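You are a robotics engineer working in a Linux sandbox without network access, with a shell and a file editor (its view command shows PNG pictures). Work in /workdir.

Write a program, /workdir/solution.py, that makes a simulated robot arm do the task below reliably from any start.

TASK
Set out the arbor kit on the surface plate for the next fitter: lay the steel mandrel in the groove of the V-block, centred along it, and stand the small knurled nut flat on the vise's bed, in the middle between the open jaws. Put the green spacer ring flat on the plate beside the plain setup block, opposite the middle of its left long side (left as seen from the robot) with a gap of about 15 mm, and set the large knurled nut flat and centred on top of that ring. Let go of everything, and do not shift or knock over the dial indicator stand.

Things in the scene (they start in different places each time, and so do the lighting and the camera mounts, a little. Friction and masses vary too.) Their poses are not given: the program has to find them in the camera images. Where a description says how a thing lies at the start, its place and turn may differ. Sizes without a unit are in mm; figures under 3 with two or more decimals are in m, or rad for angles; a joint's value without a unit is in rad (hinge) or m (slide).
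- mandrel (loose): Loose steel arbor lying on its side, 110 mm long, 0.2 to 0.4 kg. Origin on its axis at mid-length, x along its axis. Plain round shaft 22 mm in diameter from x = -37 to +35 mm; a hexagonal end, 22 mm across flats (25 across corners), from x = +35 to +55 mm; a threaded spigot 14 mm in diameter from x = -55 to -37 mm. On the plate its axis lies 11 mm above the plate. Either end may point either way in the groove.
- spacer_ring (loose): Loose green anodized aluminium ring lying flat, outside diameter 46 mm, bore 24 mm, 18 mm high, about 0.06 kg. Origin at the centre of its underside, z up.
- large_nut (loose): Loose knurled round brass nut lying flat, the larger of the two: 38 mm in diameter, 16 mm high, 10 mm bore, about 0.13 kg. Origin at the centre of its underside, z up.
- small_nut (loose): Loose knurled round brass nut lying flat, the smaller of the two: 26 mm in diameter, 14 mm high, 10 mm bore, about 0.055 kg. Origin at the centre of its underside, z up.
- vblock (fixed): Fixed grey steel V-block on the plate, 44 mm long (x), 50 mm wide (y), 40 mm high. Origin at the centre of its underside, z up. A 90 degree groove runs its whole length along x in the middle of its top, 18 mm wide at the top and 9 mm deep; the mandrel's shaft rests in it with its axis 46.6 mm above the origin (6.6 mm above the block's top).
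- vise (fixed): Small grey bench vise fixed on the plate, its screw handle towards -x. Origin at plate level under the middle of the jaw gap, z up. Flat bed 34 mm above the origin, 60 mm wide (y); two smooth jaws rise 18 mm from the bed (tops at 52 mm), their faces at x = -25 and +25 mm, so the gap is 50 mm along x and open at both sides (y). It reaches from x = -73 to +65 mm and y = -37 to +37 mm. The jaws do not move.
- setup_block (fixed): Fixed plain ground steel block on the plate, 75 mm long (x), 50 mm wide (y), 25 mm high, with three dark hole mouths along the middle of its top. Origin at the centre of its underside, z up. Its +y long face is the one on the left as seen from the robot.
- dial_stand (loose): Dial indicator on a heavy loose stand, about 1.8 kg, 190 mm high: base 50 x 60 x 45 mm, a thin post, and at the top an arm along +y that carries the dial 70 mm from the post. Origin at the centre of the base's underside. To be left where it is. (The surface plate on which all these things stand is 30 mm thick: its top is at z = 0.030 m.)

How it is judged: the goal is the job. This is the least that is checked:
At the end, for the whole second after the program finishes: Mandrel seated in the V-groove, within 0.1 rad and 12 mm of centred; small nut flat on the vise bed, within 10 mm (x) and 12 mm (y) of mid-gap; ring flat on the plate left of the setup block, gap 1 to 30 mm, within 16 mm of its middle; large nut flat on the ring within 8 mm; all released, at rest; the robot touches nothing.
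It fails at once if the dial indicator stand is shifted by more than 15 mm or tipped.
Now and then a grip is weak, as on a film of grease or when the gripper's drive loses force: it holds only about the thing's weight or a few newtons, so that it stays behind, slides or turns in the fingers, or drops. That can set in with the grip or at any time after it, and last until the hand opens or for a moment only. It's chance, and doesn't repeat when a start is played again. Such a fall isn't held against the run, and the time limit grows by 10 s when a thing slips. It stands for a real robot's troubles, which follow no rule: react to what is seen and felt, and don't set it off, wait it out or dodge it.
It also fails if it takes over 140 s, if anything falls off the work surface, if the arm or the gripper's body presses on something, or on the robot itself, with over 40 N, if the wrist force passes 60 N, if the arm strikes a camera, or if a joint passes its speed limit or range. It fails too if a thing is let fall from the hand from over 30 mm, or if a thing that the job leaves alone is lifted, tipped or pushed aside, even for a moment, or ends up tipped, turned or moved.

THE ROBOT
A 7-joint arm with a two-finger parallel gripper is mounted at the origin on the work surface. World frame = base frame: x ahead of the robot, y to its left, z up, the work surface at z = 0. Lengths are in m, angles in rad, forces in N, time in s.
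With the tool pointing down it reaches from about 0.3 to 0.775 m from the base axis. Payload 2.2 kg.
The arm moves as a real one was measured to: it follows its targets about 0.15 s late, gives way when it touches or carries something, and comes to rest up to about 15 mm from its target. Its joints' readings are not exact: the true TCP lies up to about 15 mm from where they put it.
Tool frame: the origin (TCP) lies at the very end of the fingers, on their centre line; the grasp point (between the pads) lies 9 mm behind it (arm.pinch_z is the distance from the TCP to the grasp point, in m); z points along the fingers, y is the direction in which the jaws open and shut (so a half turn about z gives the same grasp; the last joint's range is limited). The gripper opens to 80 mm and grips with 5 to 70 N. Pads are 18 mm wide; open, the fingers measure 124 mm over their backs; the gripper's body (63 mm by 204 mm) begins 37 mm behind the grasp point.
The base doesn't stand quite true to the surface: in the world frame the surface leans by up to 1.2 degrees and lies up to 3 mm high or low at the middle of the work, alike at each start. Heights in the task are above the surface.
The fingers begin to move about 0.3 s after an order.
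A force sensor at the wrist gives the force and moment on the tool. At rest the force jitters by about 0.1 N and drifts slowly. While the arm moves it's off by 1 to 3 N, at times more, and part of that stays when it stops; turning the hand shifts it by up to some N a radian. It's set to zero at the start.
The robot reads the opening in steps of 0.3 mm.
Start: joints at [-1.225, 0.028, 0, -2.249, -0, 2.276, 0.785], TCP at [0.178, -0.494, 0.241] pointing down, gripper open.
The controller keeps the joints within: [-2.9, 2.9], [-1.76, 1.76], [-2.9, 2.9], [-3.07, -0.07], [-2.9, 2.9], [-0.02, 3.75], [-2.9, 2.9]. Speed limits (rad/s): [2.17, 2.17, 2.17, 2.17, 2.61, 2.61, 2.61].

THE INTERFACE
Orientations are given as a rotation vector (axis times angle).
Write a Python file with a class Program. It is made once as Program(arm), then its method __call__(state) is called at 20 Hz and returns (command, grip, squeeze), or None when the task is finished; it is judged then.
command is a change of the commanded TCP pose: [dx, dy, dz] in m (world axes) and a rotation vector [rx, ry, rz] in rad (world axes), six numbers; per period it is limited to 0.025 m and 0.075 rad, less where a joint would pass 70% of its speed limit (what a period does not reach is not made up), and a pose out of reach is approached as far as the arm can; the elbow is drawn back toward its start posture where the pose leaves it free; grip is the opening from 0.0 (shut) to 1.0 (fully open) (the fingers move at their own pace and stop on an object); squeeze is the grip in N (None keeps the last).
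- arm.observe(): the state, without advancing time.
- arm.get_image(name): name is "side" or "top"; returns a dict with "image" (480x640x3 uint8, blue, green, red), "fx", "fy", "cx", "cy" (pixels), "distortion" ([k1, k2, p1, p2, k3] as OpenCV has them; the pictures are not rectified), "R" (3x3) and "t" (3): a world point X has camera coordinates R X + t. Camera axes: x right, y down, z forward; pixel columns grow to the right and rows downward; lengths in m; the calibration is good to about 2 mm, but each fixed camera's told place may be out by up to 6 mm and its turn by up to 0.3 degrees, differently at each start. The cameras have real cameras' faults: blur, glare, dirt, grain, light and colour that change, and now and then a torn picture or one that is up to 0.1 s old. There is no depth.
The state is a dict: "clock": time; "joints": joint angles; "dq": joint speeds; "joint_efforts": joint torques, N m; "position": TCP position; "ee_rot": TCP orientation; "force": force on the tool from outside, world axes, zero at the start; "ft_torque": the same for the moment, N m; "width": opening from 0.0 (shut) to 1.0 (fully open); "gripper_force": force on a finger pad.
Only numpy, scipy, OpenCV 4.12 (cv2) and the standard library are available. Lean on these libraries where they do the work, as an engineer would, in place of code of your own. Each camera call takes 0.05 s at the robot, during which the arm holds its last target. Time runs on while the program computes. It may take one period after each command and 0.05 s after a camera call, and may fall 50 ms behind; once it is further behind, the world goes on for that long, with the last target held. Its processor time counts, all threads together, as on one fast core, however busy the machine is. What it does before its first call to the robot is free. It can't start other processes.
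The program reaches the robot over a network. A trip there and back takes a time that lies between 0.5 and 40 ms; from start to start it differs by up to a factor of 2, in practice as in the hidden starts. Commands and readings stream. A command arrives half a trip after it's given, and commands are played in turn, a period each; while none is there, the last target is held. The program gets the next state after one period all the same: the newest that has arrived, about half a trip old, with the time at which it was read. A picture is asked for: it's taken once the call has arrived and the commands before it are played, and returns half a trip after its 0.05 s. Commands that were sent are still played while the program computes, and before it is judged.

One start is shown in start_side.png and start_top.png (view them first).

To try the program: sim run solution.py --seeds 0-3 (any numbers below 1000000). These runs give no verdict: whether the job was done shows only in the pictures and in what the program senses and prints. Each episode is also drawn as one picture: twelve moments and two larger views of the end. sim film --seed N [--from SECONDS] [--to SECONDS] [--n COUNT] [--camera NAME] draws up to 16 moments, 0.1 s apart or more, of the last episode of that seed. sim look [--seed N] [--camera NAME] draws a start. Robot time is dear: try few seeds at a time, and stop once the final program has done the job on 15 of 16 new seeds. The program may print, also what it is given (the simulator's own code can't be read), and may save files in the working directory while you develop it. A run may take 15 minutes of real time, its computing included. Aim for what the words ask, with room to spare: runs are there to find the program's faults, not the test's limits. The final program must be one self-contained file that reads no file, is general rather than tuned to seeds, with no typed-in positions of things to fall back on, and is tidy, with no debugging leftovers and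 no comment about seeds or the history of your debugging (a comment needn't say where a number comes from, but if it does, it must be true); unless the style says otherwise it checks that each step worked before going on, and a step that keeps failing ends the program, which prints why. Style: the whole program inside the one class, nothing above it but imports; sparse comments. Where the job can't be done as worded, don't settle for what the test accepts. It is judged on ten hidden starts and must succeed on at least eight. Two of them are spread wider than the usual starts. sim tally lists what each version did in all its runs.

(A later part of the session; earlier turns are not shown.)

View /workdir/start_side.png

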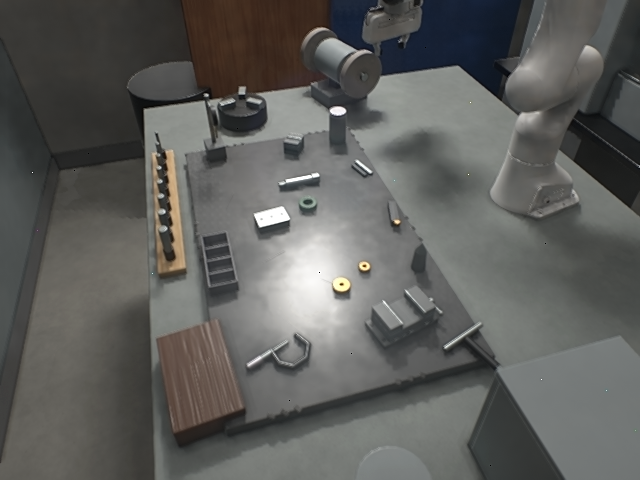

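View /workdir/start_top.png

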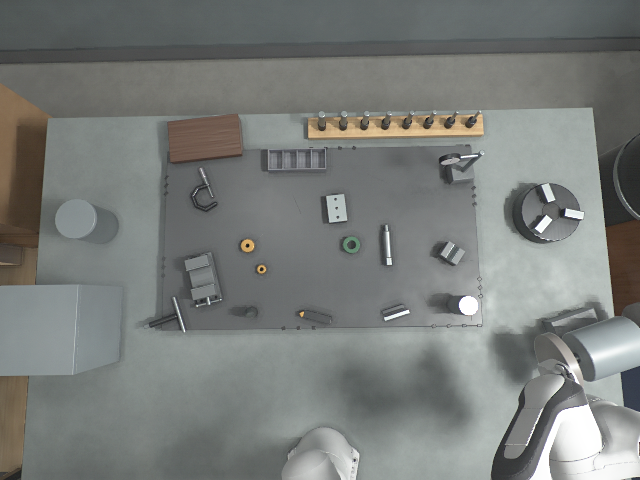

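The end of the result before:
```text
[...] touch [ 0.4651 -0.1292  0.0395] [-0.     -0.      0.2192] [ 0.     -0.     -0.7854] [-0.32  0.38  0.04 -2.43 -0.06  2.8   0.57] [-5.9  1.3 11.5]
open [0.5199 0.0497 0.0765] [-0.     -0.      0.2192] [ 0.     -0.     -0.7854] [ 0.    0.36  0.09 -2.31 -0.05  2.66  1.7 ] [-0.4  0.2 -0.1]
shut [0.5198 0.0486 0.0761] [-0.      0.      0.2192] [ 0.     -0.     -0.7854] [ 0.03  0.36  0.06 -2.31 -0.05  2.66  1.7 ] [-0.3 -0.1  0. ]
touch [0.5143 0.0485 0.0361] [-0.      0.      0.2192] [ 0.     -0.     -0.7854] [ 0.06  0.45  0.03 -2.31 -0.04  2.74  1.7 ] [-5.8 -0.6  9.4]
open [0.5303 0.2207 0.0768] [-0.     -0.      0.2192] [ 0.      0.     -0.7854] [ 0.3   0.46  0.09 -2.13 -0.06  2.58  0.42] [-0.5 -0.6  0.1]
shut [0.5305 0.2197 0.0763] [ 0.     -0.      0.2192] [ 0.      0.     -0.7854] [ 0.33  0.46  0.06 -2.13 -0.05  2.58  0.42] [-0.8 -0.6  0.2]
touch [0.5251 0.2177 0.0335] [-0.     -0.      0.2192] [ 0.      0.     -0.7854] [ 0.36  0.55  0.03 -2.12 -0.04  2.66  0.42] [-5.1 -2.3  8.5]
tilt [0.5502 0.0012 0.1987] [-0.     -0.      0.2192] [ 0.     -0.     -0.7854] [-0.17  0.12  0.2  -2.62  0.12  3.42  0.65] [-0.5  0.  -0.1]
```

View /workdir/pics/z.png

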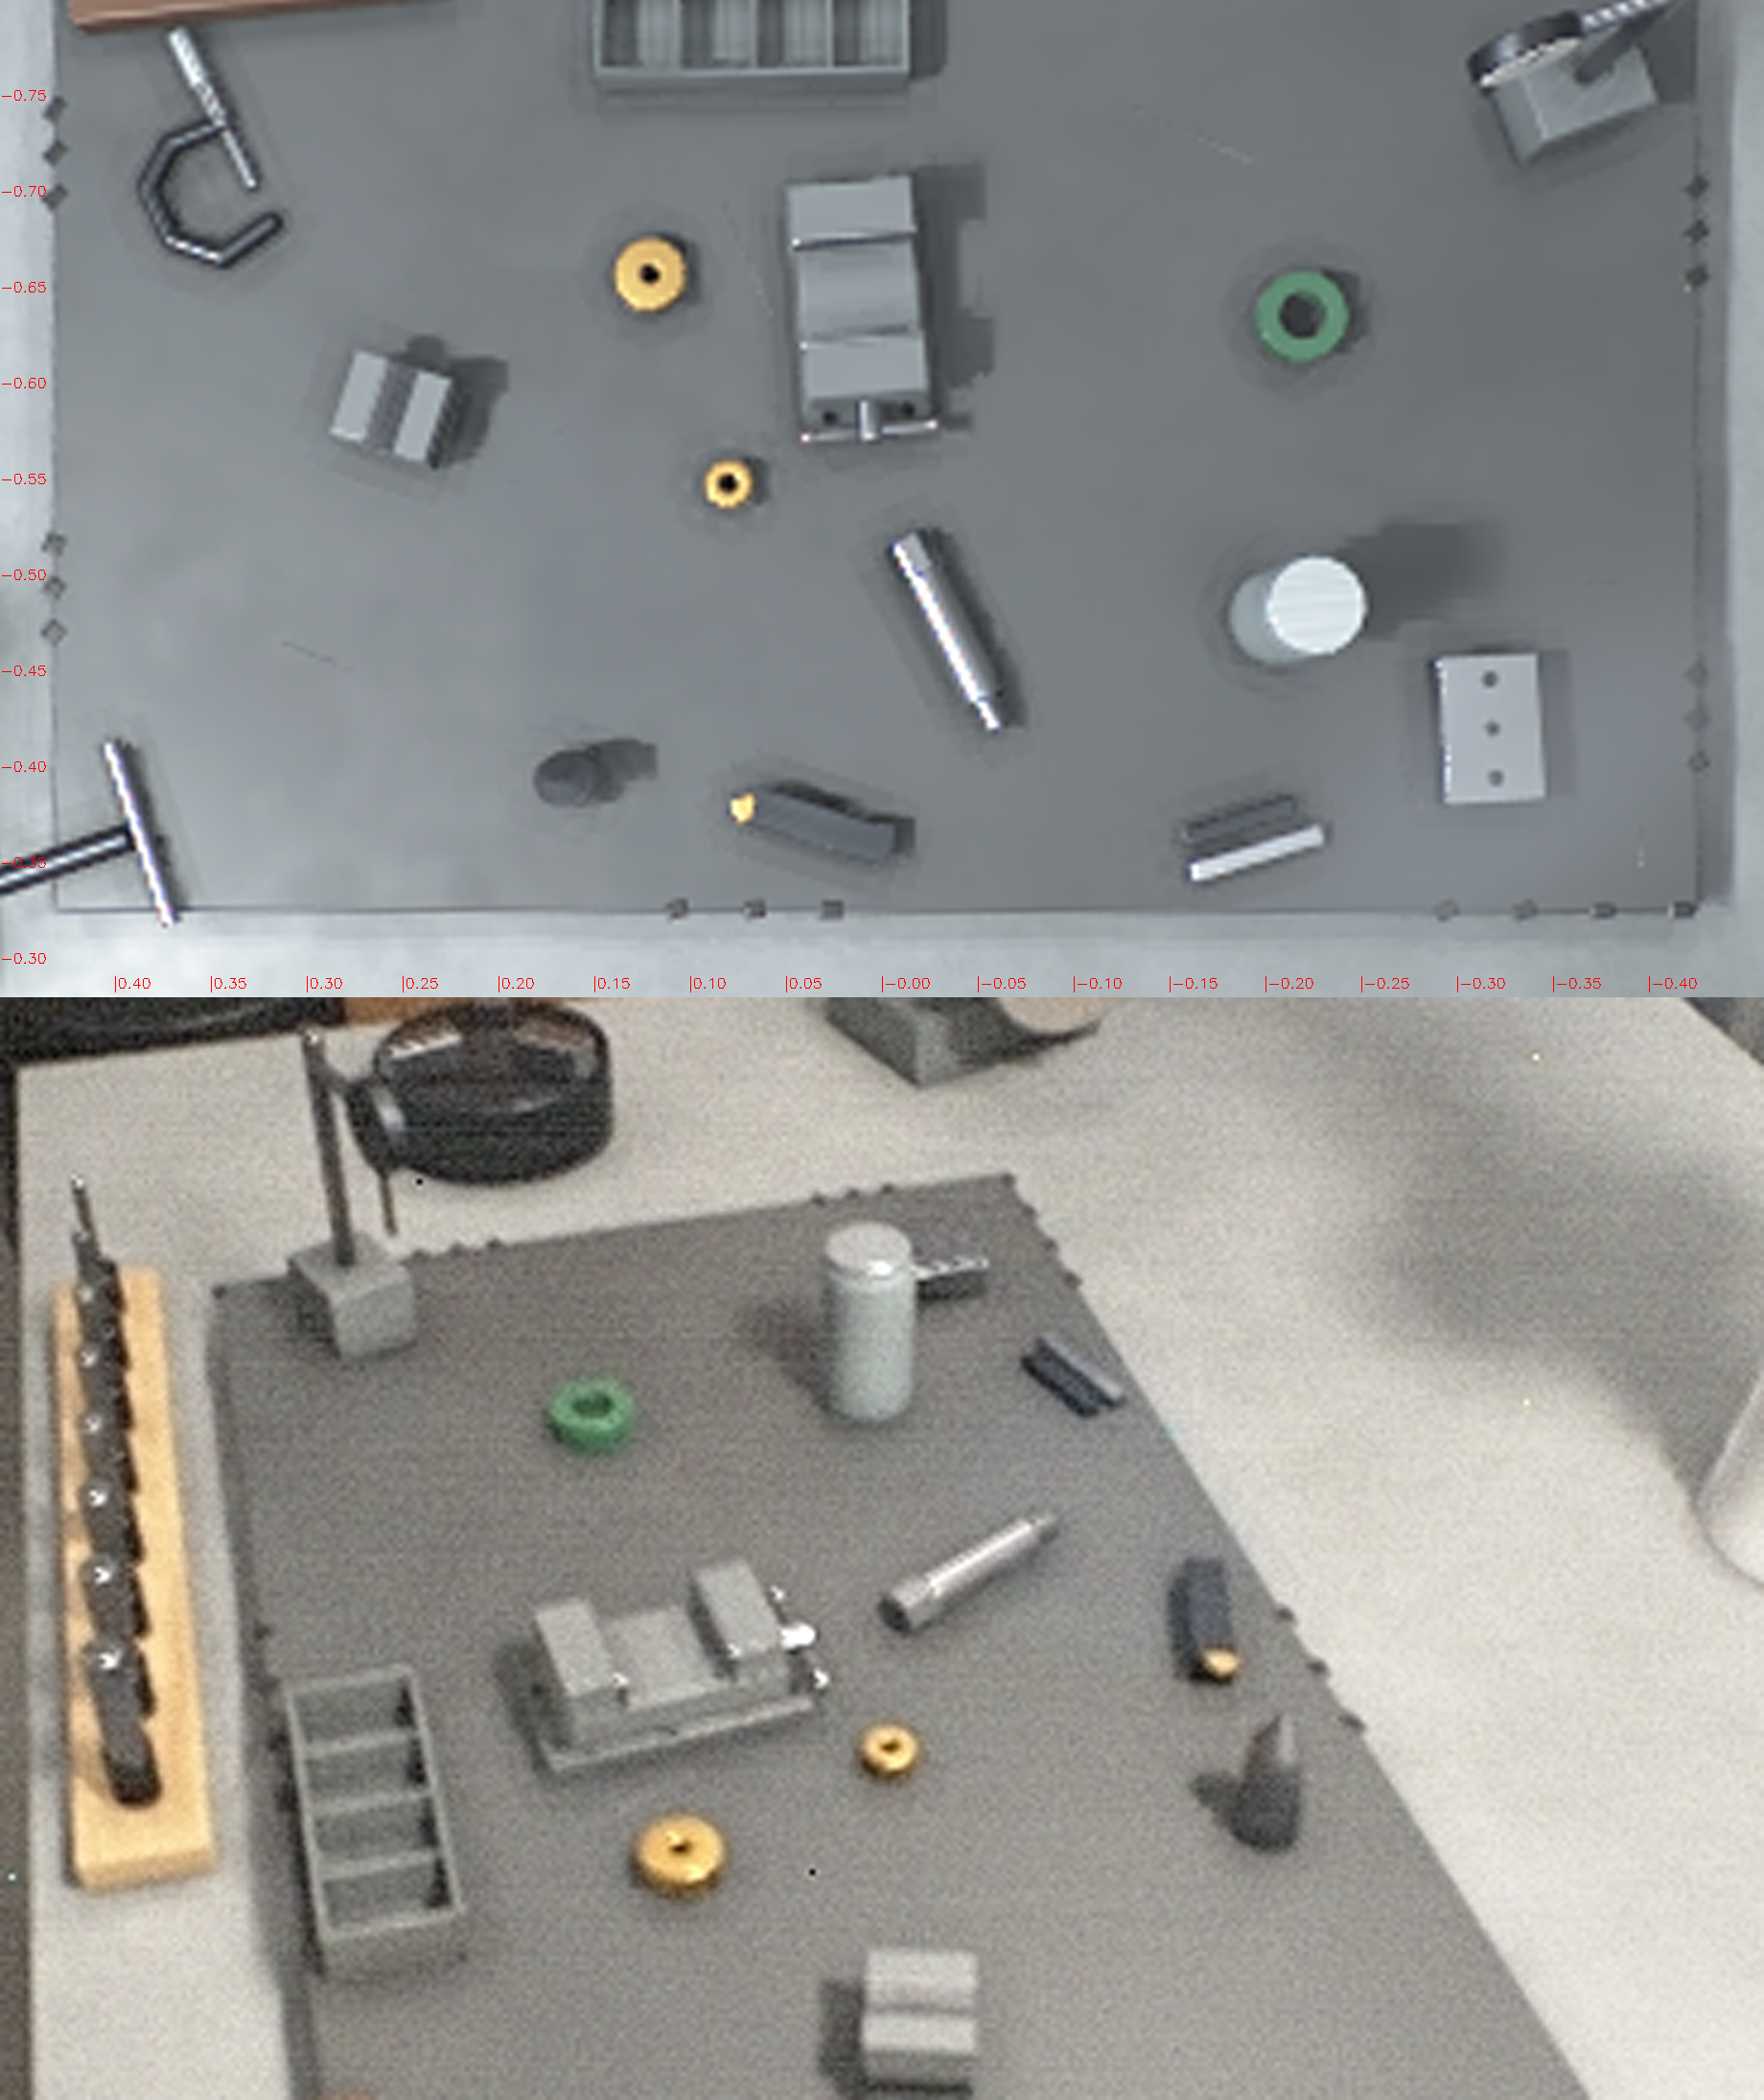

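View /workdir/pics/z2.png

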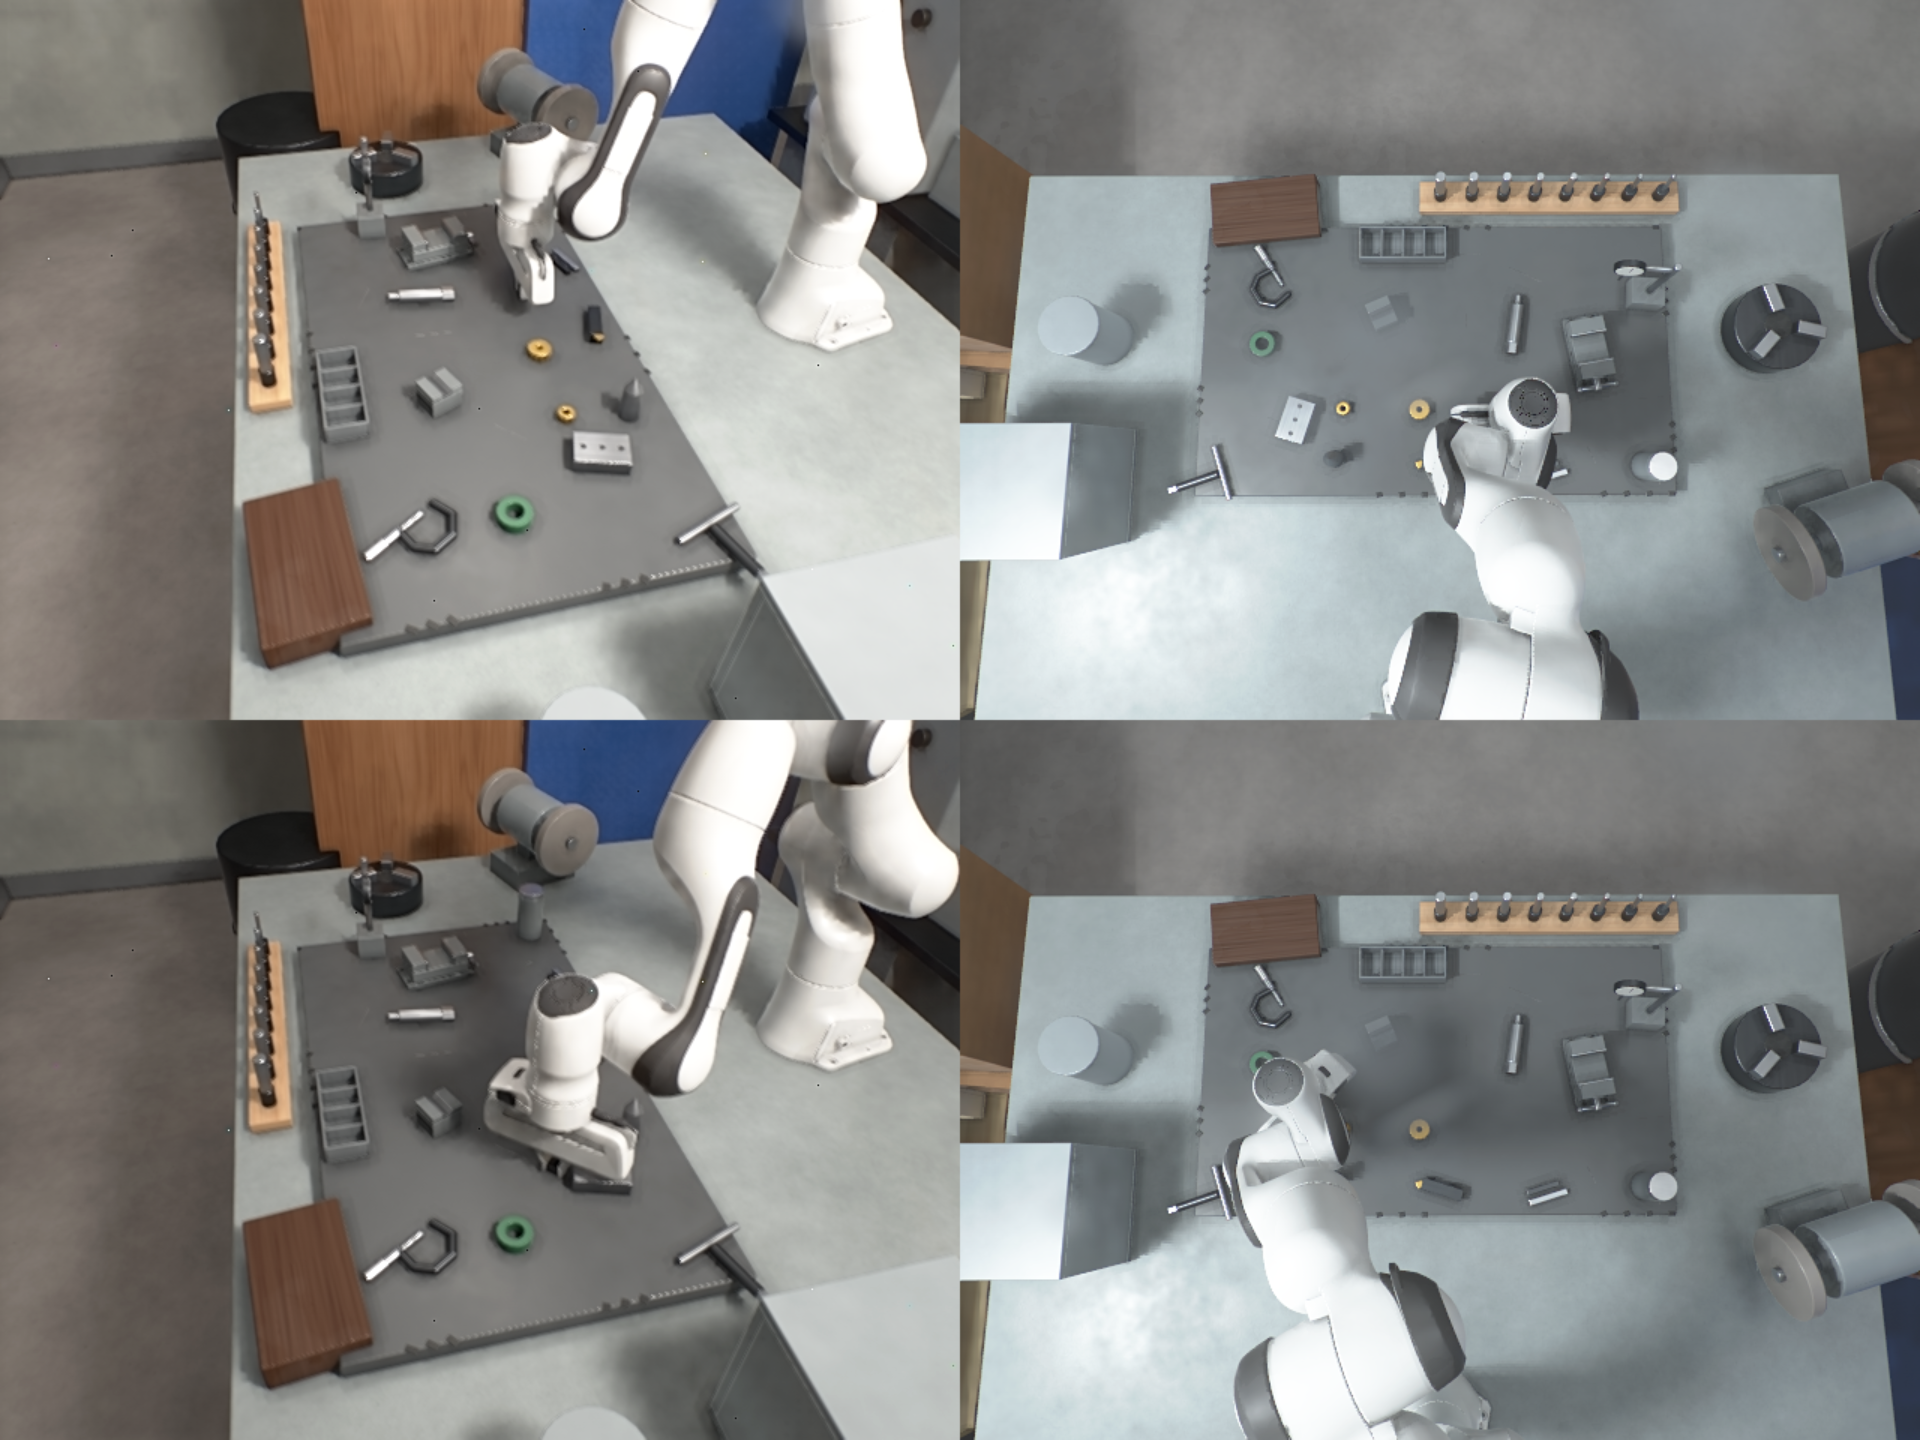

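```bash
cd /workdir; cat > p_head.py <<'E'
import cv2
import numpy as np
from scipy.optimize import least_squares
from scipy.spatial import ConvexHull
from scipy.spatial.transform import Rotation


class Program:
    """Sets out the arbor kit.

    Poses are in the plate frame: the world frame moved onto the plate's top. Things are found
    by fitting wire models to the edges in both pictures. The errors of the cameras, the plate
    and the joint readings are estimated together from these fits, from sightings of the hand
    and from touches on the plate.
    """

    CAMERAS = ("top", "side")
    ROUND = {"ring": (0.023, 0.012, 0.018), "large nut": (0.019, 0.005, 0.016),
             "small nut": (0.013, 0.005, 0.014)}  # radius, bore radius, height
    CELL, CORNER, GRID = 0.0025, np.array([0.28, -0.48]), (232, 384)  # plan view of the plate

    class Failure(Exception):
        pass

E
cat > p_vis.py <<'E'
    # ---------------------------------------------------------------- wire models

    def build_models(self):
        def box(xs, ys, zs):
            return [(x, y, z) for x in xs for y in ys for z in zs]

        def circle(r, n=24):
            return [(r * np.cos(a), r * np.sin(a)) for a in np.arange(n) * 2 * np.pi / n]

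        def drum(r, zs, x=0):
            return [(x + a, b, z) for a, b in circle(r) for z in zs]

        def rod(r, xs, z, y=0):
            return [(x, y + a, z + b) for a, b in circle(r) for x in xs]

        def flank(side):
            return [(x, side * y, z) for x in (-22, 22)
                    for y, z in ((0, 0), (25, 0), (25, 40), (9, 40), (0, 31))]

        # name: (height of the face that is searched for, range of turns, convex parts), in mm
        shapes = {
            "block": (25, np.pi, [box((-37.5, 37.5), (-25, 25), (0, 25))]
                      + [drum(3.5, (24, 25), x) for x in (-25, 0, 25)]),
            "vise": (52, 2 * np.pi, [
                box((-65, 65), (-37, 37), (0, 8)), box((-54, 54), (-30, 30), (8, 34)),
                box((-54, -25), (-30, 30), (34, 52)), box((25, 54), (-30, 30), (34, 52)),
                box((-72, -67), (-34, 34), (39, 43)), rod(5, (-73, -54), 41)]),
            "mandrel": (11, 2 * np.pi, [rod(11, (-37, 35), 11), rod(12, (35, 55), 11),
                                        rod(7, (-55, -37), 11)]),
            "vblock": (40, np.pi, [flank(1), flank(-1)]),
            "stand": (45, 2 * np.pi, [box((-25, 25), (-30, 30), (0, 45)), drum(6, (45, 190)),
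                                      box((-4, 4), (0, 50), (171, 179))]),
            "can": (100, 0, [drum(23, (0, 100))]),
            "centre": (0, 0, [drum(14, (0,)) + drum(12, (45,)) + [(0, 0, 72)]]),
        }
        for name, sizes in self.ROUND.items():
            r, bore, h = 1000 * np.array(sizes)
            shapes[name] = (h, 0, [drum(r, (0, h)), drum(bore, (h - 1, h))])
        self.models = {name: self.wire_model(*shape) for name, shape in shapes.items()}

    def wire_model(self, level, turns, parts):
        """Samples the edges of convex parts as rows of point, tangent, two normals, length."""
        rows, planes = [], []
        parts = [np.array(part, float) / 1000 for part in parts]
        for part in parts:
            hull = ConvexHull(part)
            planes.append(np.unique(hull.equations.round(6), axis=0))
            for i, neighbours in enumerate(hull.neighbors):
                for k, j in enumerate(neighbours):
                    n1, n2 = hull.equations[[i, j], :3]
                    if j > i and n1 @ n2 < 0.9999:
                        a, b = part[np.delete(hull.simplices[i], k)]
                        length = np.linalg.norm(b - a)
                        n = int(np.ceil(length / 0.003))
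                        rows += [np.r_[a + (b - a) * (m + 0.5) / n, (b - a) / length, n1, n2,
                                       length / n] for m in range(n)]
        model = {"level": level / 1000, "rows": np.array(rows), "planes": planes, "parts": parts}
        points, tangents, lengths = self.outline(model, np.array([1e-3, 1e-3, 10.0]))
        face = (np.abs(points[:, 2] - model["level"]) < 0.02) & (np.abs(tangents[:, 2]) < 0.1)
        model["templates"] = [(yaw, self.template(points[face], tangents[face], lengths[face], yaw))
                              for yaw in np.arange(0, max(turns - 0.01, 0.01), np.pi / 18)]
        model["turns"] = turns > 0
        return model

    @staticmethod
    def outline(model, eye):
        """The creases and contours of a model that can be seen from eye."""
        rows = model["rows"]
        rays = eye - rows[:, :3]
        front1, front2 = (np.sum(rays * rows[:, k:k + 3], 1) > 0 for k in (6, 9))
        crease = np.sum(rows[:, 6:9] * rows[:, 9:12], 1) < 0.8
        rows = rows[(front1 ^ front2) | (crease & front1 & front2)]
        for planes in model["planes"]:
            outside = rows[:, :3] @ planes[:, :3].T + planes[:, 3] + 3e-4
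            rate = (eye - rows[:, :3]) @ planes[:, :3].T + 1e-12
            cross = -outside / rate
            enter = np.where(rate < 0, cross, 0).max(1).clip(0)
            rows = rows[enter >= np.where(rate > 0, cross, 1).min(1)]
        return rows[:, :3], rows[:, 3:6], rows[:, 12]

    def template(self, points, tangents, lengths, yaw):
        turn = self.turn(yaw)
        cells = (points @ turn.T)[:, :2] / self.CELL
        half = int(np.abs(cells).max()) + 2
        angle = 2 * (np.arctan2(tangents[:, 0], tangents[:, 1]) - yaw)
        values = -np.c_[np.cos(angle), np.sin(angle)] * (lengths / lengths.sum())[:, None]
        out = np.zeros((2 * half + 1, 2 * half + 1, 2), np.float32)
        low = np.floor(cells).astype(int)
        for corner in ((0, 0), (0, 1), (1, 0), (1, 1)):
            share = np.prod(1 - np.abs(cells - low - corner), 1)
            np.add.at(out, tuple((low + corner + half).T), values * share[:, None])
        return cv2.split(out)

    # ---------------------------------------------------------------- geometry and calibration

    @staticmethod
    def turn(yaw):
        c, s = np.cos(yaw), np.sin(yaw)
        return np.array([[c, -s, 0], [s, c, 0], [0, 0, 1]])

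    @staticmethod
    def rigid(rotvec, shift):
        pose = np.eye(4)
        pose[:3, :3], pose[:3, 3] = cv2.Rodrigues(np.array(rotvec, float))[0], shift
        return pose

    def plate_pose(self, errors):
        return (self.rigid((*errors[:2], 0), (0.55, 0, 0.03 + errors[2]))
                @ self.rigid((0, 0, 0), (-0.55, 0, 0)))

    def camera_matrix(self, camera, errors):
        lens, pose = self.told[camera]
        k = 3 + 6 * self.CAMERAS.index(camera)
        return lens @ (self.rigid(errors[k:k + 3], errors[k + 3:k + 6]) @ pose
                       @ self.plate_pose(errors))[:3]

    @staticmethod
    def project(matrix, points):
        p = points @ matrix[:, :3].T + matrix[:, 3]
        return p[..., :2] / p[..., 2:]

    @staticmethod
    def eye(matrix):
        return -np.linalg.solve(matrix[:, :3], matrix[:, 3])

    @staticmethod
    def ground(matrix, pixel, z):
        """Where the ray through a pixel meets the level z."""
        p = np.linalg.solve(np.c_[matrix[:, :2], matrix[:, 2] * z + matrix[:, 3]], np.r_[pixel, 1])
        return p[:2] / p[2]

    def hand_poses(self, joints, errors):
        """Tool poses in the plate frame for rows of joint readings."""
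        q = np.atleast_2d(joints) + errors[15:22]
        pose = np.linalg.inv(self.plate_pose(errors))
        for angle, (a, d, twist) in zip(q.T, ((0, 0.333, 0), (0, 0, -1), (0, 0.316, 1),
                                              (0.0825, 0, 1), (-0.0825, 0.384, -1), (0, 0, 1),
                                              (0.088, 0, 1))):
            spin = np.tile(np.eye(4), (len(q), 1, 1))
            spin[:, 0, 0] = spin[:, 1, 1] = np.cos(angle)
            spin[:, 1, 0], spin[:, 0, 1], spin[:, 2, 3] = np.sin(angle), -np.sin(angle), d
            pose = pose @ self.rigid((twist * np.pi / 2, 0, 0), (a, 0, 0)) @ spin
        return pose @ self.rigid((0, 0, -np.pi / 4), (0, 0, 0.2192))

    def residuals(self, errors):
        matrix = {c: self.camera_matrix(c, errors) for c in self.CAMERAS}
        out = [np.zeros(0)]
        for z, pixels, spread in self.pairs:
            top, side = (self.ground(matrix[c], pixels[c], z) for c in self.CAMERAS)
            out.append((top - side) / spread)
        if self.sightings:
            poses = self.hand_poses([s[0] for s in self.sightings], errors)
            for pose, (_, camera, point, seen, spread) in zip(poses, self.sightings):
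                where = pose[:3, :3] @ point + pose[:3, 3]
                expected = self.project(matrix[camera], where) if camera else where[2:]
                out.append((expected - seen) / spread)
        return np.concatenate(out)

    def calibrate(self):
        def cost(scaled):
            r = self.residuals(scaled * self.SPREADS)
            return np.r_[scaled, r / (1 + (r / 2.5) ** 2) ** 0.25]

        fit = least_squares(cost, self.errors / self.SPREADS, method="lm", ftol=1e-3)
        self.errors = fit.x * self.SPREADS
        self.matrix = {c: self.camera_matrix(c, self.errors) for c in self.CAMERAS}

    # ---------------------------------------------------------------- pictures

    def photograph(self, count):
        for camera in self.CAMERAS:
            shots = [self.arm.get_image(camera) for _ in range(count)]
            shot = shots[0]
            lens = np.array([[shot["fx"], 0, shot["cx"]], [0, shot["fy"], shot["cy"]], [0, 0, 1]])
            self.told[camera] = lens, np.r_[np.c_[shot["R"], shot["t"]], [[0, 0, 0, 1]]]
            image = sum(s["image"].astype(np.float32) for s in shots) / count
            if np.any(shot["distortion"]):
                image = cv2.undistort(image, lens, np.array(shot["distortion"]))
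            self.matrix[camera] = self.camera_matrix(camera, self.errors)
            # channels: brightness, yellowness, greenness
            self.images[camera] = cv2.transform(image, np.array(
                [[0.2, 0.5, 0.3], [-0.5, 0.15, 0.35], [-0.25, 0.6, -0.35]]))
            self.fields[camera] = self.edge_field(self.images[camera])

    @staticmethod
    def edge_field(image, knee=1.0):
        """Edge direction as a doubled angle, scaled by a strength that levels off at 1."""
        smooth = cv2.GaussianBlur(image, (0, 0), 0.6)
        gx, gy = (cv2.Scharr(smooth, -1, k, 1 - k, scale=1 / 32) for k in (1, 0))
        add = np.ones((1, 3))
        xx, yy, xy = (cv2.transform(a * b, add) for a, b in ((gx, gx), (gy, gy), (gx, gy)))
        power = xx + yy + 1e-6
        floor = knee * (1.5 + 1.5 * np.sqrt(np.median(power[::4, ::4])))
        scale = 1 / (power + floor * np.sqrt(power))
        return cv2.merge([(xx - yy) * scale, 2 * xy * scale])

    def plan_view(self, camera, z):
        cells = np.array([[0, self.CELL, self.CORNER[0]], [self.CELL, 0, self.CORNER[1]],
                          [0, 0, z], [0, 0, 1]])
        return cv2.warpPerspective(self.images[camera], self.matrix[camera] @ cells, self.GRID[::-1],
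                                   flags=cv2.INTER_LINEAR | cv2.WARP_INVERSE_MAP)

    def peaks(self, score, count):
        score = score.copy()
        for _ in range(count):
            _, value, _, (col, row) = cv2.minMaxLoc(score)
            cv2.circle(score, (col, row), 5, -1, -1)
            yield value, (row, col), self.CORNER + self.CELL * np.array([row, col])

    def edge_scores(self, camera, edges, moved):
        """How well the edges agree with a picture, for each set of moved points."""
        points, tangents, lengths = edges
        matrix = self.matrix[camera]
        along = self.project(matrix, points + 1e-3 * tangents) - self.project(matrix, points)
        angle = 2 * np.arctan2(along[:, 1], along[:, 0])
        weight = lengths * np.linalg.norm(along, axis=1)
        wanted = -np.c_[np.cos(angle), np.sin(angle)] * (weight / weight.sum())[:, None]
        found = cv2.remap(self.fields[camera], self.project(matrix, moved).astype(np.float32),
                          None, cv2.INTER_LINEAR)
        return found.reshape(len(moved), -1) @ wanted.ravel()

    def fit(self, name, pose, cameras, steps, turning=True):
        """Grid search around pose (x, y, z, yaw), finer with each step."""
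        model, pose = self.models[name], np.array(pose, float)
        span = np.arange(-2, 3)
        for step in steps:
            yaws = span * step * 25 if turning and model["turns"] else np.zeros(1)
            shifts = np.array([(x, y, 0) for x in span for y in span]) * step
            turn, total = self.turn(pose[3]), 0
            for camera in cameras:
                points, tangents, lengths = self.outline(
                    model, (self.eye(self.matrix[camera]) - pose[:3]) @ turn)
                moved = np.array([points @ self.turn(pose[3] + a).T + pose[:3] for a in yaws])
                moved = (moved[:, None] + shifts[:, None]).reshape(-1, len(points), 3)
                edges = points @ turn.T + pose[:3], tangents @ turn.T, lengths
                total = total + self.edge_scores(camera, edges, moved) / len(cameras)
            a, b = divmod(total.argmax(), len(shifts))
            pose += np.r_[shifts[b], yaws[a]]
        return total.max(), pose

    def search(self, name, z=0.0, count=6):
        """The best fits of a model anywhere on the plate, clear of the things already found."""
        model = self.models[name]
        cameras = self.CAMERAS[:1] if name == "mandrel" else self.CAMERAS
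        field = cv2.split(sum(self.edge_field(self.plan_view(c, z + model["level"]))
                              for c in cameras))
        scores = np.array([sum(cv2.filter2D(f, -1, k) for f, k in zip(field, kernels))
                           for _, kernels in model["templates"]])
        best = scores.max(0)
        best[self.footprints(skip=(name,)) > 0] = -1
        fits = []
        for _, (row, col), xy in self.peaks(best, count):
            yaw = model["templates"][scores[:, row, col].argmax()][0]
            for flip in {"vblock": (0, np.pi / 2), "mandrel": (0, np.pi), "vise": (0, np.pi),
                         "stand": np.arange(4) * np.pi / 2}.get(name, (0,)):
                fits.append(self.fit(name, np.r_[xy, z, yaw + flip], self.CAMERAS, (0.002,)))
        fits.sort(key=lambda f: -f[0])
        fits = [self.fit(name, pose, self.CAMERAS, (0.0015, 0.0007)) for _, pose in fits[:4]]
        return sorted(fits, key=lambda f: -f[0])

    def footprints(self, skip):
        mask = np.zeros(self.GRID, np.uint8)
        for name in self.things.keys() - set(skip):
            pose = self.pose(name)
            for part in self.models[name]["parts"]:
                cells = ((part @ self.turn(pose[3]).T + pose[:3])[:, :2] - self.CORNER) / self.CELL
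                cv2.fillConvexPoly(mask, cv2.convexHull(cells[:, ::-1].round().astype(np.int32)), 1)
        return cv2.dilate(mask, np.ones((7, 7), np.uint8))

    def colour_scores(self, name, camera, z):
        """Likeness to a flat-lying ring or nut of the right colour and size, all over the plate."""
        radius, bore, height = self.ROUND[name]
        view = self.plan_view(camera, z + height)
        colour = view[..., 2] - 0.2 * view[..., 1] if name == "ring" else view[..., 1] - view[..., 2]
        half = int(radius / self.CELL) + 4
        distance = self.CELL * np.hypot(*np.mgrid[-half:half + 1, -half:half + 1])
        disc = (np.clip((radius - distance) / 0.004 + 0.5, 0, 1)
                * np.clip((distance - bore) / 0.004 + 0.5, 0, 1)).astype(np.float32)
        padded = cv2.copyMakeBorder(colour, *[half] * 4, cv2.BORDER_REPLICATE)
        contrast = cv2.matchTemplate(padded, disc, cv2.TM_CCOEFF) / (disc.var() * disc.size)
        return cv2.matchTemplate(padded, disc, cv2.TM_CCOEFF_NORMED) * np.clip(contrast / 8, 0, 1)

    def measure(self, name, pose, guesses=None):
        """Fits a thing in each picture on its own and notes the pixels of its upper face."""
        level = pose[2] + self.models[name]["level"]
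        pixels, scores = {}, {}
        for camera in self.CAMERAS:
            guess = guesses[camera] if guesses else pose
            scores[camera], fitted = self.fit(name, guess, (camera,), (0.0012, 0.0005, 0.0002), False)
            pixels[camera] = self.project(self.matrix[camera], np.r_[fitted[:2], level])
        self.things[name] = {"z": pose[2], "yaw": pose[3], "pixels": pixels, "scores": scores}
        return level, pixels

    def pose(self, name):
        thing = self.things[name]
        level = thing["z"] + self.models[name]["level"]
        top, side = (self.ground(self.matrix[c], thing["pixels"][c], level) for c in self.CAMERAS)
        share = 0.3 if thing["scores"]["side"] > 0.25 else 0.0
        return np.r_[top + share * (side - top), thing["z"], thing["yaw"]]

    def survey(self):
        self.photograph(6)
        for name in self.ROUND:
            value, cell, xy = next(self.peaks(self.colour_scores(name, "top", 0), 1))
            near = cv2.circle(np.zeros(self.GRID, np.float32), cell[::-1], 12, 1, -1)
            seen, _, side = next(self.peaks(self.colour_scores(name, "side", 0) * near, 1))
            self.dbg(name, [value, list(self.peaks(self.colour_scores(name, "top", 0), 2))[1][0], seen])
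            pair = self.measure(name, np.r_[xy, 0, 0], {"top": np.r_[xy, 0, 0],
                                                        "side": np.r_[side, 0, 0]})
            if seen > 0.5:
                self.pairs.append((*pair, 0.001))
        self.calibrate()
        for name in ("block", "vise", "mandrel", "can", "stand", "vblock", "centre"):
            fits = self.search(name)
            score, pose = fits[0]
            self.dbg(name, [score, max([s for s, p in fits if np.abs(p-pose)[:2].max()>.01 or abs(np.sin((p-pose)[3]*(1 if name in('block','vblock') else .5)))>.2]+[0])])
            pair = self.measure(name, pose)
            if name in ("block", "vise", "vblock", "mandrel") and min(self.things[name]["scores"].values()) > 0.3:
                self.pairs.append((*pair, 0.0015))
                self.calibrate()
                self.measure(name, self.fit(name, self.pose(name), self.CAMERAS, (0.0007, 0.0003))[1])

E
cat > off.py <<'E'
import pickle,cv2,numpy as np,sys,time
cv2.setNumThreads(1)
src=open('p_head.py').read()+'''
    SPREADS=np.r_[.012,.012,.002,[.002]*3,[.003]*3,[.002]*3,[.003]*3,[.006]*7]
    def __init__(s,arm):
        s.arm=arm;s.build_models();s.reset(arm)
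    def reset(s,arm):
        s.arm=arm;s.errors=np.zeros(22);s.told={};s.matrix={};s.images={};s.fields={};s.things={};s.pairs=[];s.sightings=[];s.d={}
    def dbg(s,n,v): s.d[n]=v
'''+open('p_vis.py').read()
exec(src)
class Arm:
    def __init__(s,d): s.d=d;s.i=0
    def get_image(s,n): s.i+=1; return s.d[n][s.i%len(s.d[n])]
def draw(P,cam,name,pose,S=5,W=190,lines=True):
    M=P.matrix[cam];m=P.models[name];T=P.turn(pose[3])
    c=P.project(M,pose[:3]+[0,0,m['parts'][0][:,2].max()/2 if name!='stand' else .09])
    S={'vise':2.8,'stand':2,'can':3.2,'mandrel':3.2}.get(name,5)*W/190
    A=np.array([[S,0,W/2-S*c[0]],[0,S,W/2-S*c[1]]])
    im=cv2.warpAffine(P.images[cam][...,0],A,(W,W),flags=cv2.INTER_CUBIC)
    im=cv2.cvtColor(cv2.normalize(im,None,0,255,cv2.NORM_MINMAX).astype(np.uint8),8)
    p,_,_=P.outline(m,(P.eye(M)-pose[:3])@T)
    if lines:
      for u in P.project(M,p@T.T+pose[:3]): cv2.circle(im,tuple((16*(A@np.r_[u,1])).astype(int)),8,(0,0,255),-1,16,4)
    return im
if __name__=='__main__':
  np.set_printoptions(precision=2,suppress=True,linewidth=220)
  P=Program(None);rows=[];res={}
  for s in range(24):
    P.reset(Arm(pickle.load(open(f'data/s{s}.pkl','rb'))));t=time.process_time();P.survey()
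    print(s,'%.1fs'%(time.process_time()-t),' '.join('%s%s'%(k[:3],np.array(v)) for k,v in P.d.items()),'res %.1f'%np.abs(P.residuals(P.errors)).max(),P.errors[:3]*1e3)
    rows.append(np.hstack([draw(P,c,n,P.pose(n),W=150) for n in("block", "vise", "mandrel", "can", "stand", "vblock", "centre") for c in P.CAMERAS]))
    res[s]=(P.errors,P.things,P.pairs)
  pickle.dump(res,open('res.pkl','wb'))
  cv2.imwrite('pics/m0.png',np.vstack(rows[:12]));cv2.imwrite('pics/m1.png',np.vstack(rows[12:]))
E
export OMP_NUM_THREADS=1 OPENBLAS_NUM_THREADS=1; python3 off.py
```

View /workdir/pics/m0.png

```text
0 4.0s rin[0.97 0.12 0.86] lar[0.95 0.64 0.84] sma[0.95 0.69 0.79] blo[0.75 0.47] vis[0.47 0.44] man[0.39 0.34] can[0.62 0.24] sta[0.45 0.4 ] vbl[0.46 0.24] cen[0.48 0.37] res 1.5 [-7.99  2.04  0.05]
1 3.3s rin[0.98 0.36 0.82] lar[0.98 0.62 0.82] sma[0.93 0.65 0.73] blo[0.72 0.54] vis[0.53 0.48] man[0.25 0.23] can[0.58 0.17] sta[0.48 0.38] vbl[0.48 0.26] cen[0.46 0.36] res 0.8 [-16.97   8.07   0.46]
2 3.2s rin[0.96 0.09 0.64] lar[0.98 0.65 0.83] sma[0.93 0.66 0.71] blo[0.68 0.39] vis[0.35 0.33] man[0.37 0.32] can[0.66 0.3 ] sta[0.48 0.41] vbl[0.51 0.31] cen[0.52 0.32] res 3.9 [-9.47 -4.58 -0.71]
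3 3.4s rin[0.98 0.1  0.7 ] lar[0.97 0.64 0.8 ] sma[0.95 0.65 0.74] blo[0.77 0.43] vis[0.46 0.45] man[0.24 0.24] can[0.66 0.37] sta[0.52 0.48] vbl[0.45 0.3 ] cen[0.53 0.27] res 2.4 [-22.21   2.66  -0.04]
4 3.7s rin[0.97 0.11 0.8 ] lar[0.97 0.61 0.87] sma[0.96 0.69 0.79] blo[0.65 0.48] vis[0.44 0.42] man[0.17 0.17] can[0.6  0.23] sta[0.45 0.37] vbl[0.53 0.29] cen[0.54 0.31] res 1.8 [-4.59  2.23 -0.47]
5 4.1s rin[0.97 0.09 0.64] lar[0.97 0.64 0.75] sma[0.93 0.68 0.77] blo[0.62 0.44] vis[0.49 0.46] man[0.3  0.29] can[0.63 0.25] sta[0.26 0.21] vbl[0.39 0.29] cen[0.58 0.37] res 2.1 [-20.67  37.75  -0.85]
6 4.2s rin[0.96 0.1  0.85] lar[0.96 0.63 0.84] sma[0.93 0.68 0.76] blo[0.57 0.51] vis[0.42 0.37] man[0.34 0.33] can[0.55 0.18] sta[0.44 0.35] vbl[0.52 0.29] cen[0.46 0.33] res 1.3 [-16.61  -7.99  -0.53]
7 3.7s rin[0.96 0.16 0.71] lar[0.97 0.61 0.82] sma[0.87 0.68 0.76] blo[0.77 0.48] vis[0.49 0.48] man[0.37 0.33] can[0.59 0.31] sta[0.55 0.46] vbl[0.47 0.25] cen[0.47 0.35] res 1.4 [-17.11   6.23  -0.42]
8 3.9s rin[0.96 0.3  0.88] lar[0.97 0.61 0.75] sma[0.93 0.68 0.71] blo[0.65 0.53] vis[0.49 0.44] man[0.34 0.33] can[0.61 0.22] sta[0.48 0.41] vbl[0.43 0.22] cen[0.53 0.29] res 1.4 [-16.77 -11.43   0.7 ]
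9 3.4s rin[0.96 0.22 0.74] lar[0.93 0.63 0.8 ] sma[0.9  0.57 0.78] blo[0.69 0.45] vis[0.41 0.38] man[0.41 0.36] can[0.54 0.14] sta[0.47 0.45] vbl[0.46 0.23] cen[0.46 0.32] res 1.8 [-7.31 -3.25 -0.6 ]
10 3.4s rin[0.98 0.1  0.71] lar[0.96 0.63 0.85] sma[0.94 0.64 0.77] blo[0.67 0.49] vis[0.42 0.41] man[0.26 0.26] can[0.6  0.15] sta[0.5  0.43] vbl[0.49 0.31] cen[0.46 0.35] res 1.8 [-11.1    6.03  -0.65]
11 3.3s rin[0.97 0.11 0.72] lar[0.99 0.64 0.88] sma[0.96 0.65 0.74] blo[0.65 0.58] vis[0.49 0.46] man[0.4  0.39] can[0.59 0.23] sta[0.45 0.4 ] vbl[0.49 0.31] cen[0.39 0.34] res 1.0 [-13.2   12.19  -0.2 ]
12 3.2s rin[0.96 0.13 0.89] lar[0.96 0.65 0.74] sma[0.93 0.67 0.69] blo[0.74 0.5 ] vis[0.41 0.37] man[0.31 0.31] can[0.65 0.22] sta[0.24 0.2 ] vbl[0.54 0.44] cen[0.48 0.33] res 1.9 [-6.77  5.57  0.16]
13 3.3s rin[0.95 0.18 0.7 ] lar[0.97 0.6  0.9 ] sma[0.95 0.69 0.74] blo[0.75 0.39] vis[0.36 0.34] man[0.32 0.31] can[0.63 0.2 ] sta[0.24 0.19] vbl[0.27 0.24] cen[0.42 0.31] res 1.7 [-11.38  -2.78   0.72]
14 3.4s rin[0.99 0.11 0.76] lar[0.97 0.64 0.79] sma[0.97 0.66 0.74] blo[0.7  0.56] vis[0.49 0.45] man[0.29 0.28] can[0.52 0.28] sta[0.55 0.47] vbl[0.47 0.34] cen[0.37 0.34] res 2.0 [-23.66   8.29   0.12]
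15 3.5s rin[0.98 0.13 0.86] lar[0.99 0.6  0.86] sma[0.95 0.66 0.77] blo[0.64 0.53] vis[0.49 0.44] man[0.21 0.19] can[0.66 0.15] sta[0.53 0.47] vbl[0.52 0.27] cen[0.43 0.35] res 2.3 [-18.94   4.64  -0.24]
16 3.3s rin[0.96 0.15 0.7 ] lar[0.97 0.65 0.72] sma[0.9  0.65 0.69] blo[0.65 0.5 ] vis[0.38 0.34] man[0.25 0.25] can[0.6 0.2] sta[0.49 0.44] vbl[0.55 0.28] cen[0.46 0.27] res 2.7 [ -4.95 -16.92  -0.38]
17 3.4s rin[0.98 0.13 0.65] lar[0.97 0.62 0.86] sma[0.94 0.68 0.78] blo[0.46 0.44] vis[0.47 0.4 ] man[0.22 0.22] can[0.66 0.22] sta[0.23 0.21] vbl[0.54 0.38] cen[0.52 0.34] res 0.9 [-16.66  -0.16   0.81]
18 4.6s rin[0.98 0.15 0.77] lar[0.89 0.68 0.8 ] sma[0.89 0.58 0.75] blo[0.62 0.56] vis[0.53 0.47] man[0.34 0.32] can[0.54 0.22] sta[0.41 0.35] vbl[0.55 0.37] cen[0.58 0.27] res 1.2 [-13.46   7.34  -0.7 ]
19 4.3s rin[0.98 0.08 0.59] lar[0.97 0.62 0.65] sma[0.94 0.7  0.65] blo[0.55 0.45] vis[0.46 0.43] man[0.41 0.39] can[0.72 0.32] sta[0.32 0.21] vbl[0.43 0.38] cen[0.55 0.41] res 7.3 [-18.67   4.68   0.19]
20 4.7s rin[0.97 0.26 0.76] lar[0.97 0.62 0.87] sma[0.94 0.67 0.76] blo[0.69 0.55] vis[0.5  0.46] man[0.5  0.43] can[0.59 0.3 ] sta[0.49 0.4 ] vbl[0.56 0.4 ] cen[0.53 0.34] res 2.5 [-18.87   0.51  -0.41]
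21 3.6s rin[0.97 0.1  0.75] lar[0.96 0.61 0.82] sma[0.96 0.68 0.75] blo[0.65 0.49] vis[0.44 0.43] man[0.33 0.3 ] can[0.57 0.26] sta[0.42 0.36] vbl[0.47 0.25] cen[0.4  0.31] res 1.2 [-8.07  3.2   0.52]
22 3.4s rin[0.96 0.21 0.82] lar[0.95 0.64 0.86] sma[0.97 0.65 0.73] blo[0.67 0.46] vis[0.55 0.52] man[0.31 0.31] can[0.6  0.24] sta[0.44 0.38] vbl[0.52 0.24] cen[0.36 0.27] res 0.5 [-11.53  -8.1   -0.03]
23 3.4s rin[0.99 0.11 0.76] lar[0.96 0.61 0.86] sma[0.93 0.66 0.84] blo[0.74 0.48] vis[0.47 0.46] man[0.34 0.3 ] can[0.51 0.29] sta[0.56 0.48] vbl[0.52 0.32] cen[0.5  0.32] res 2.6 [-7.56 14.94 -0.11]
```

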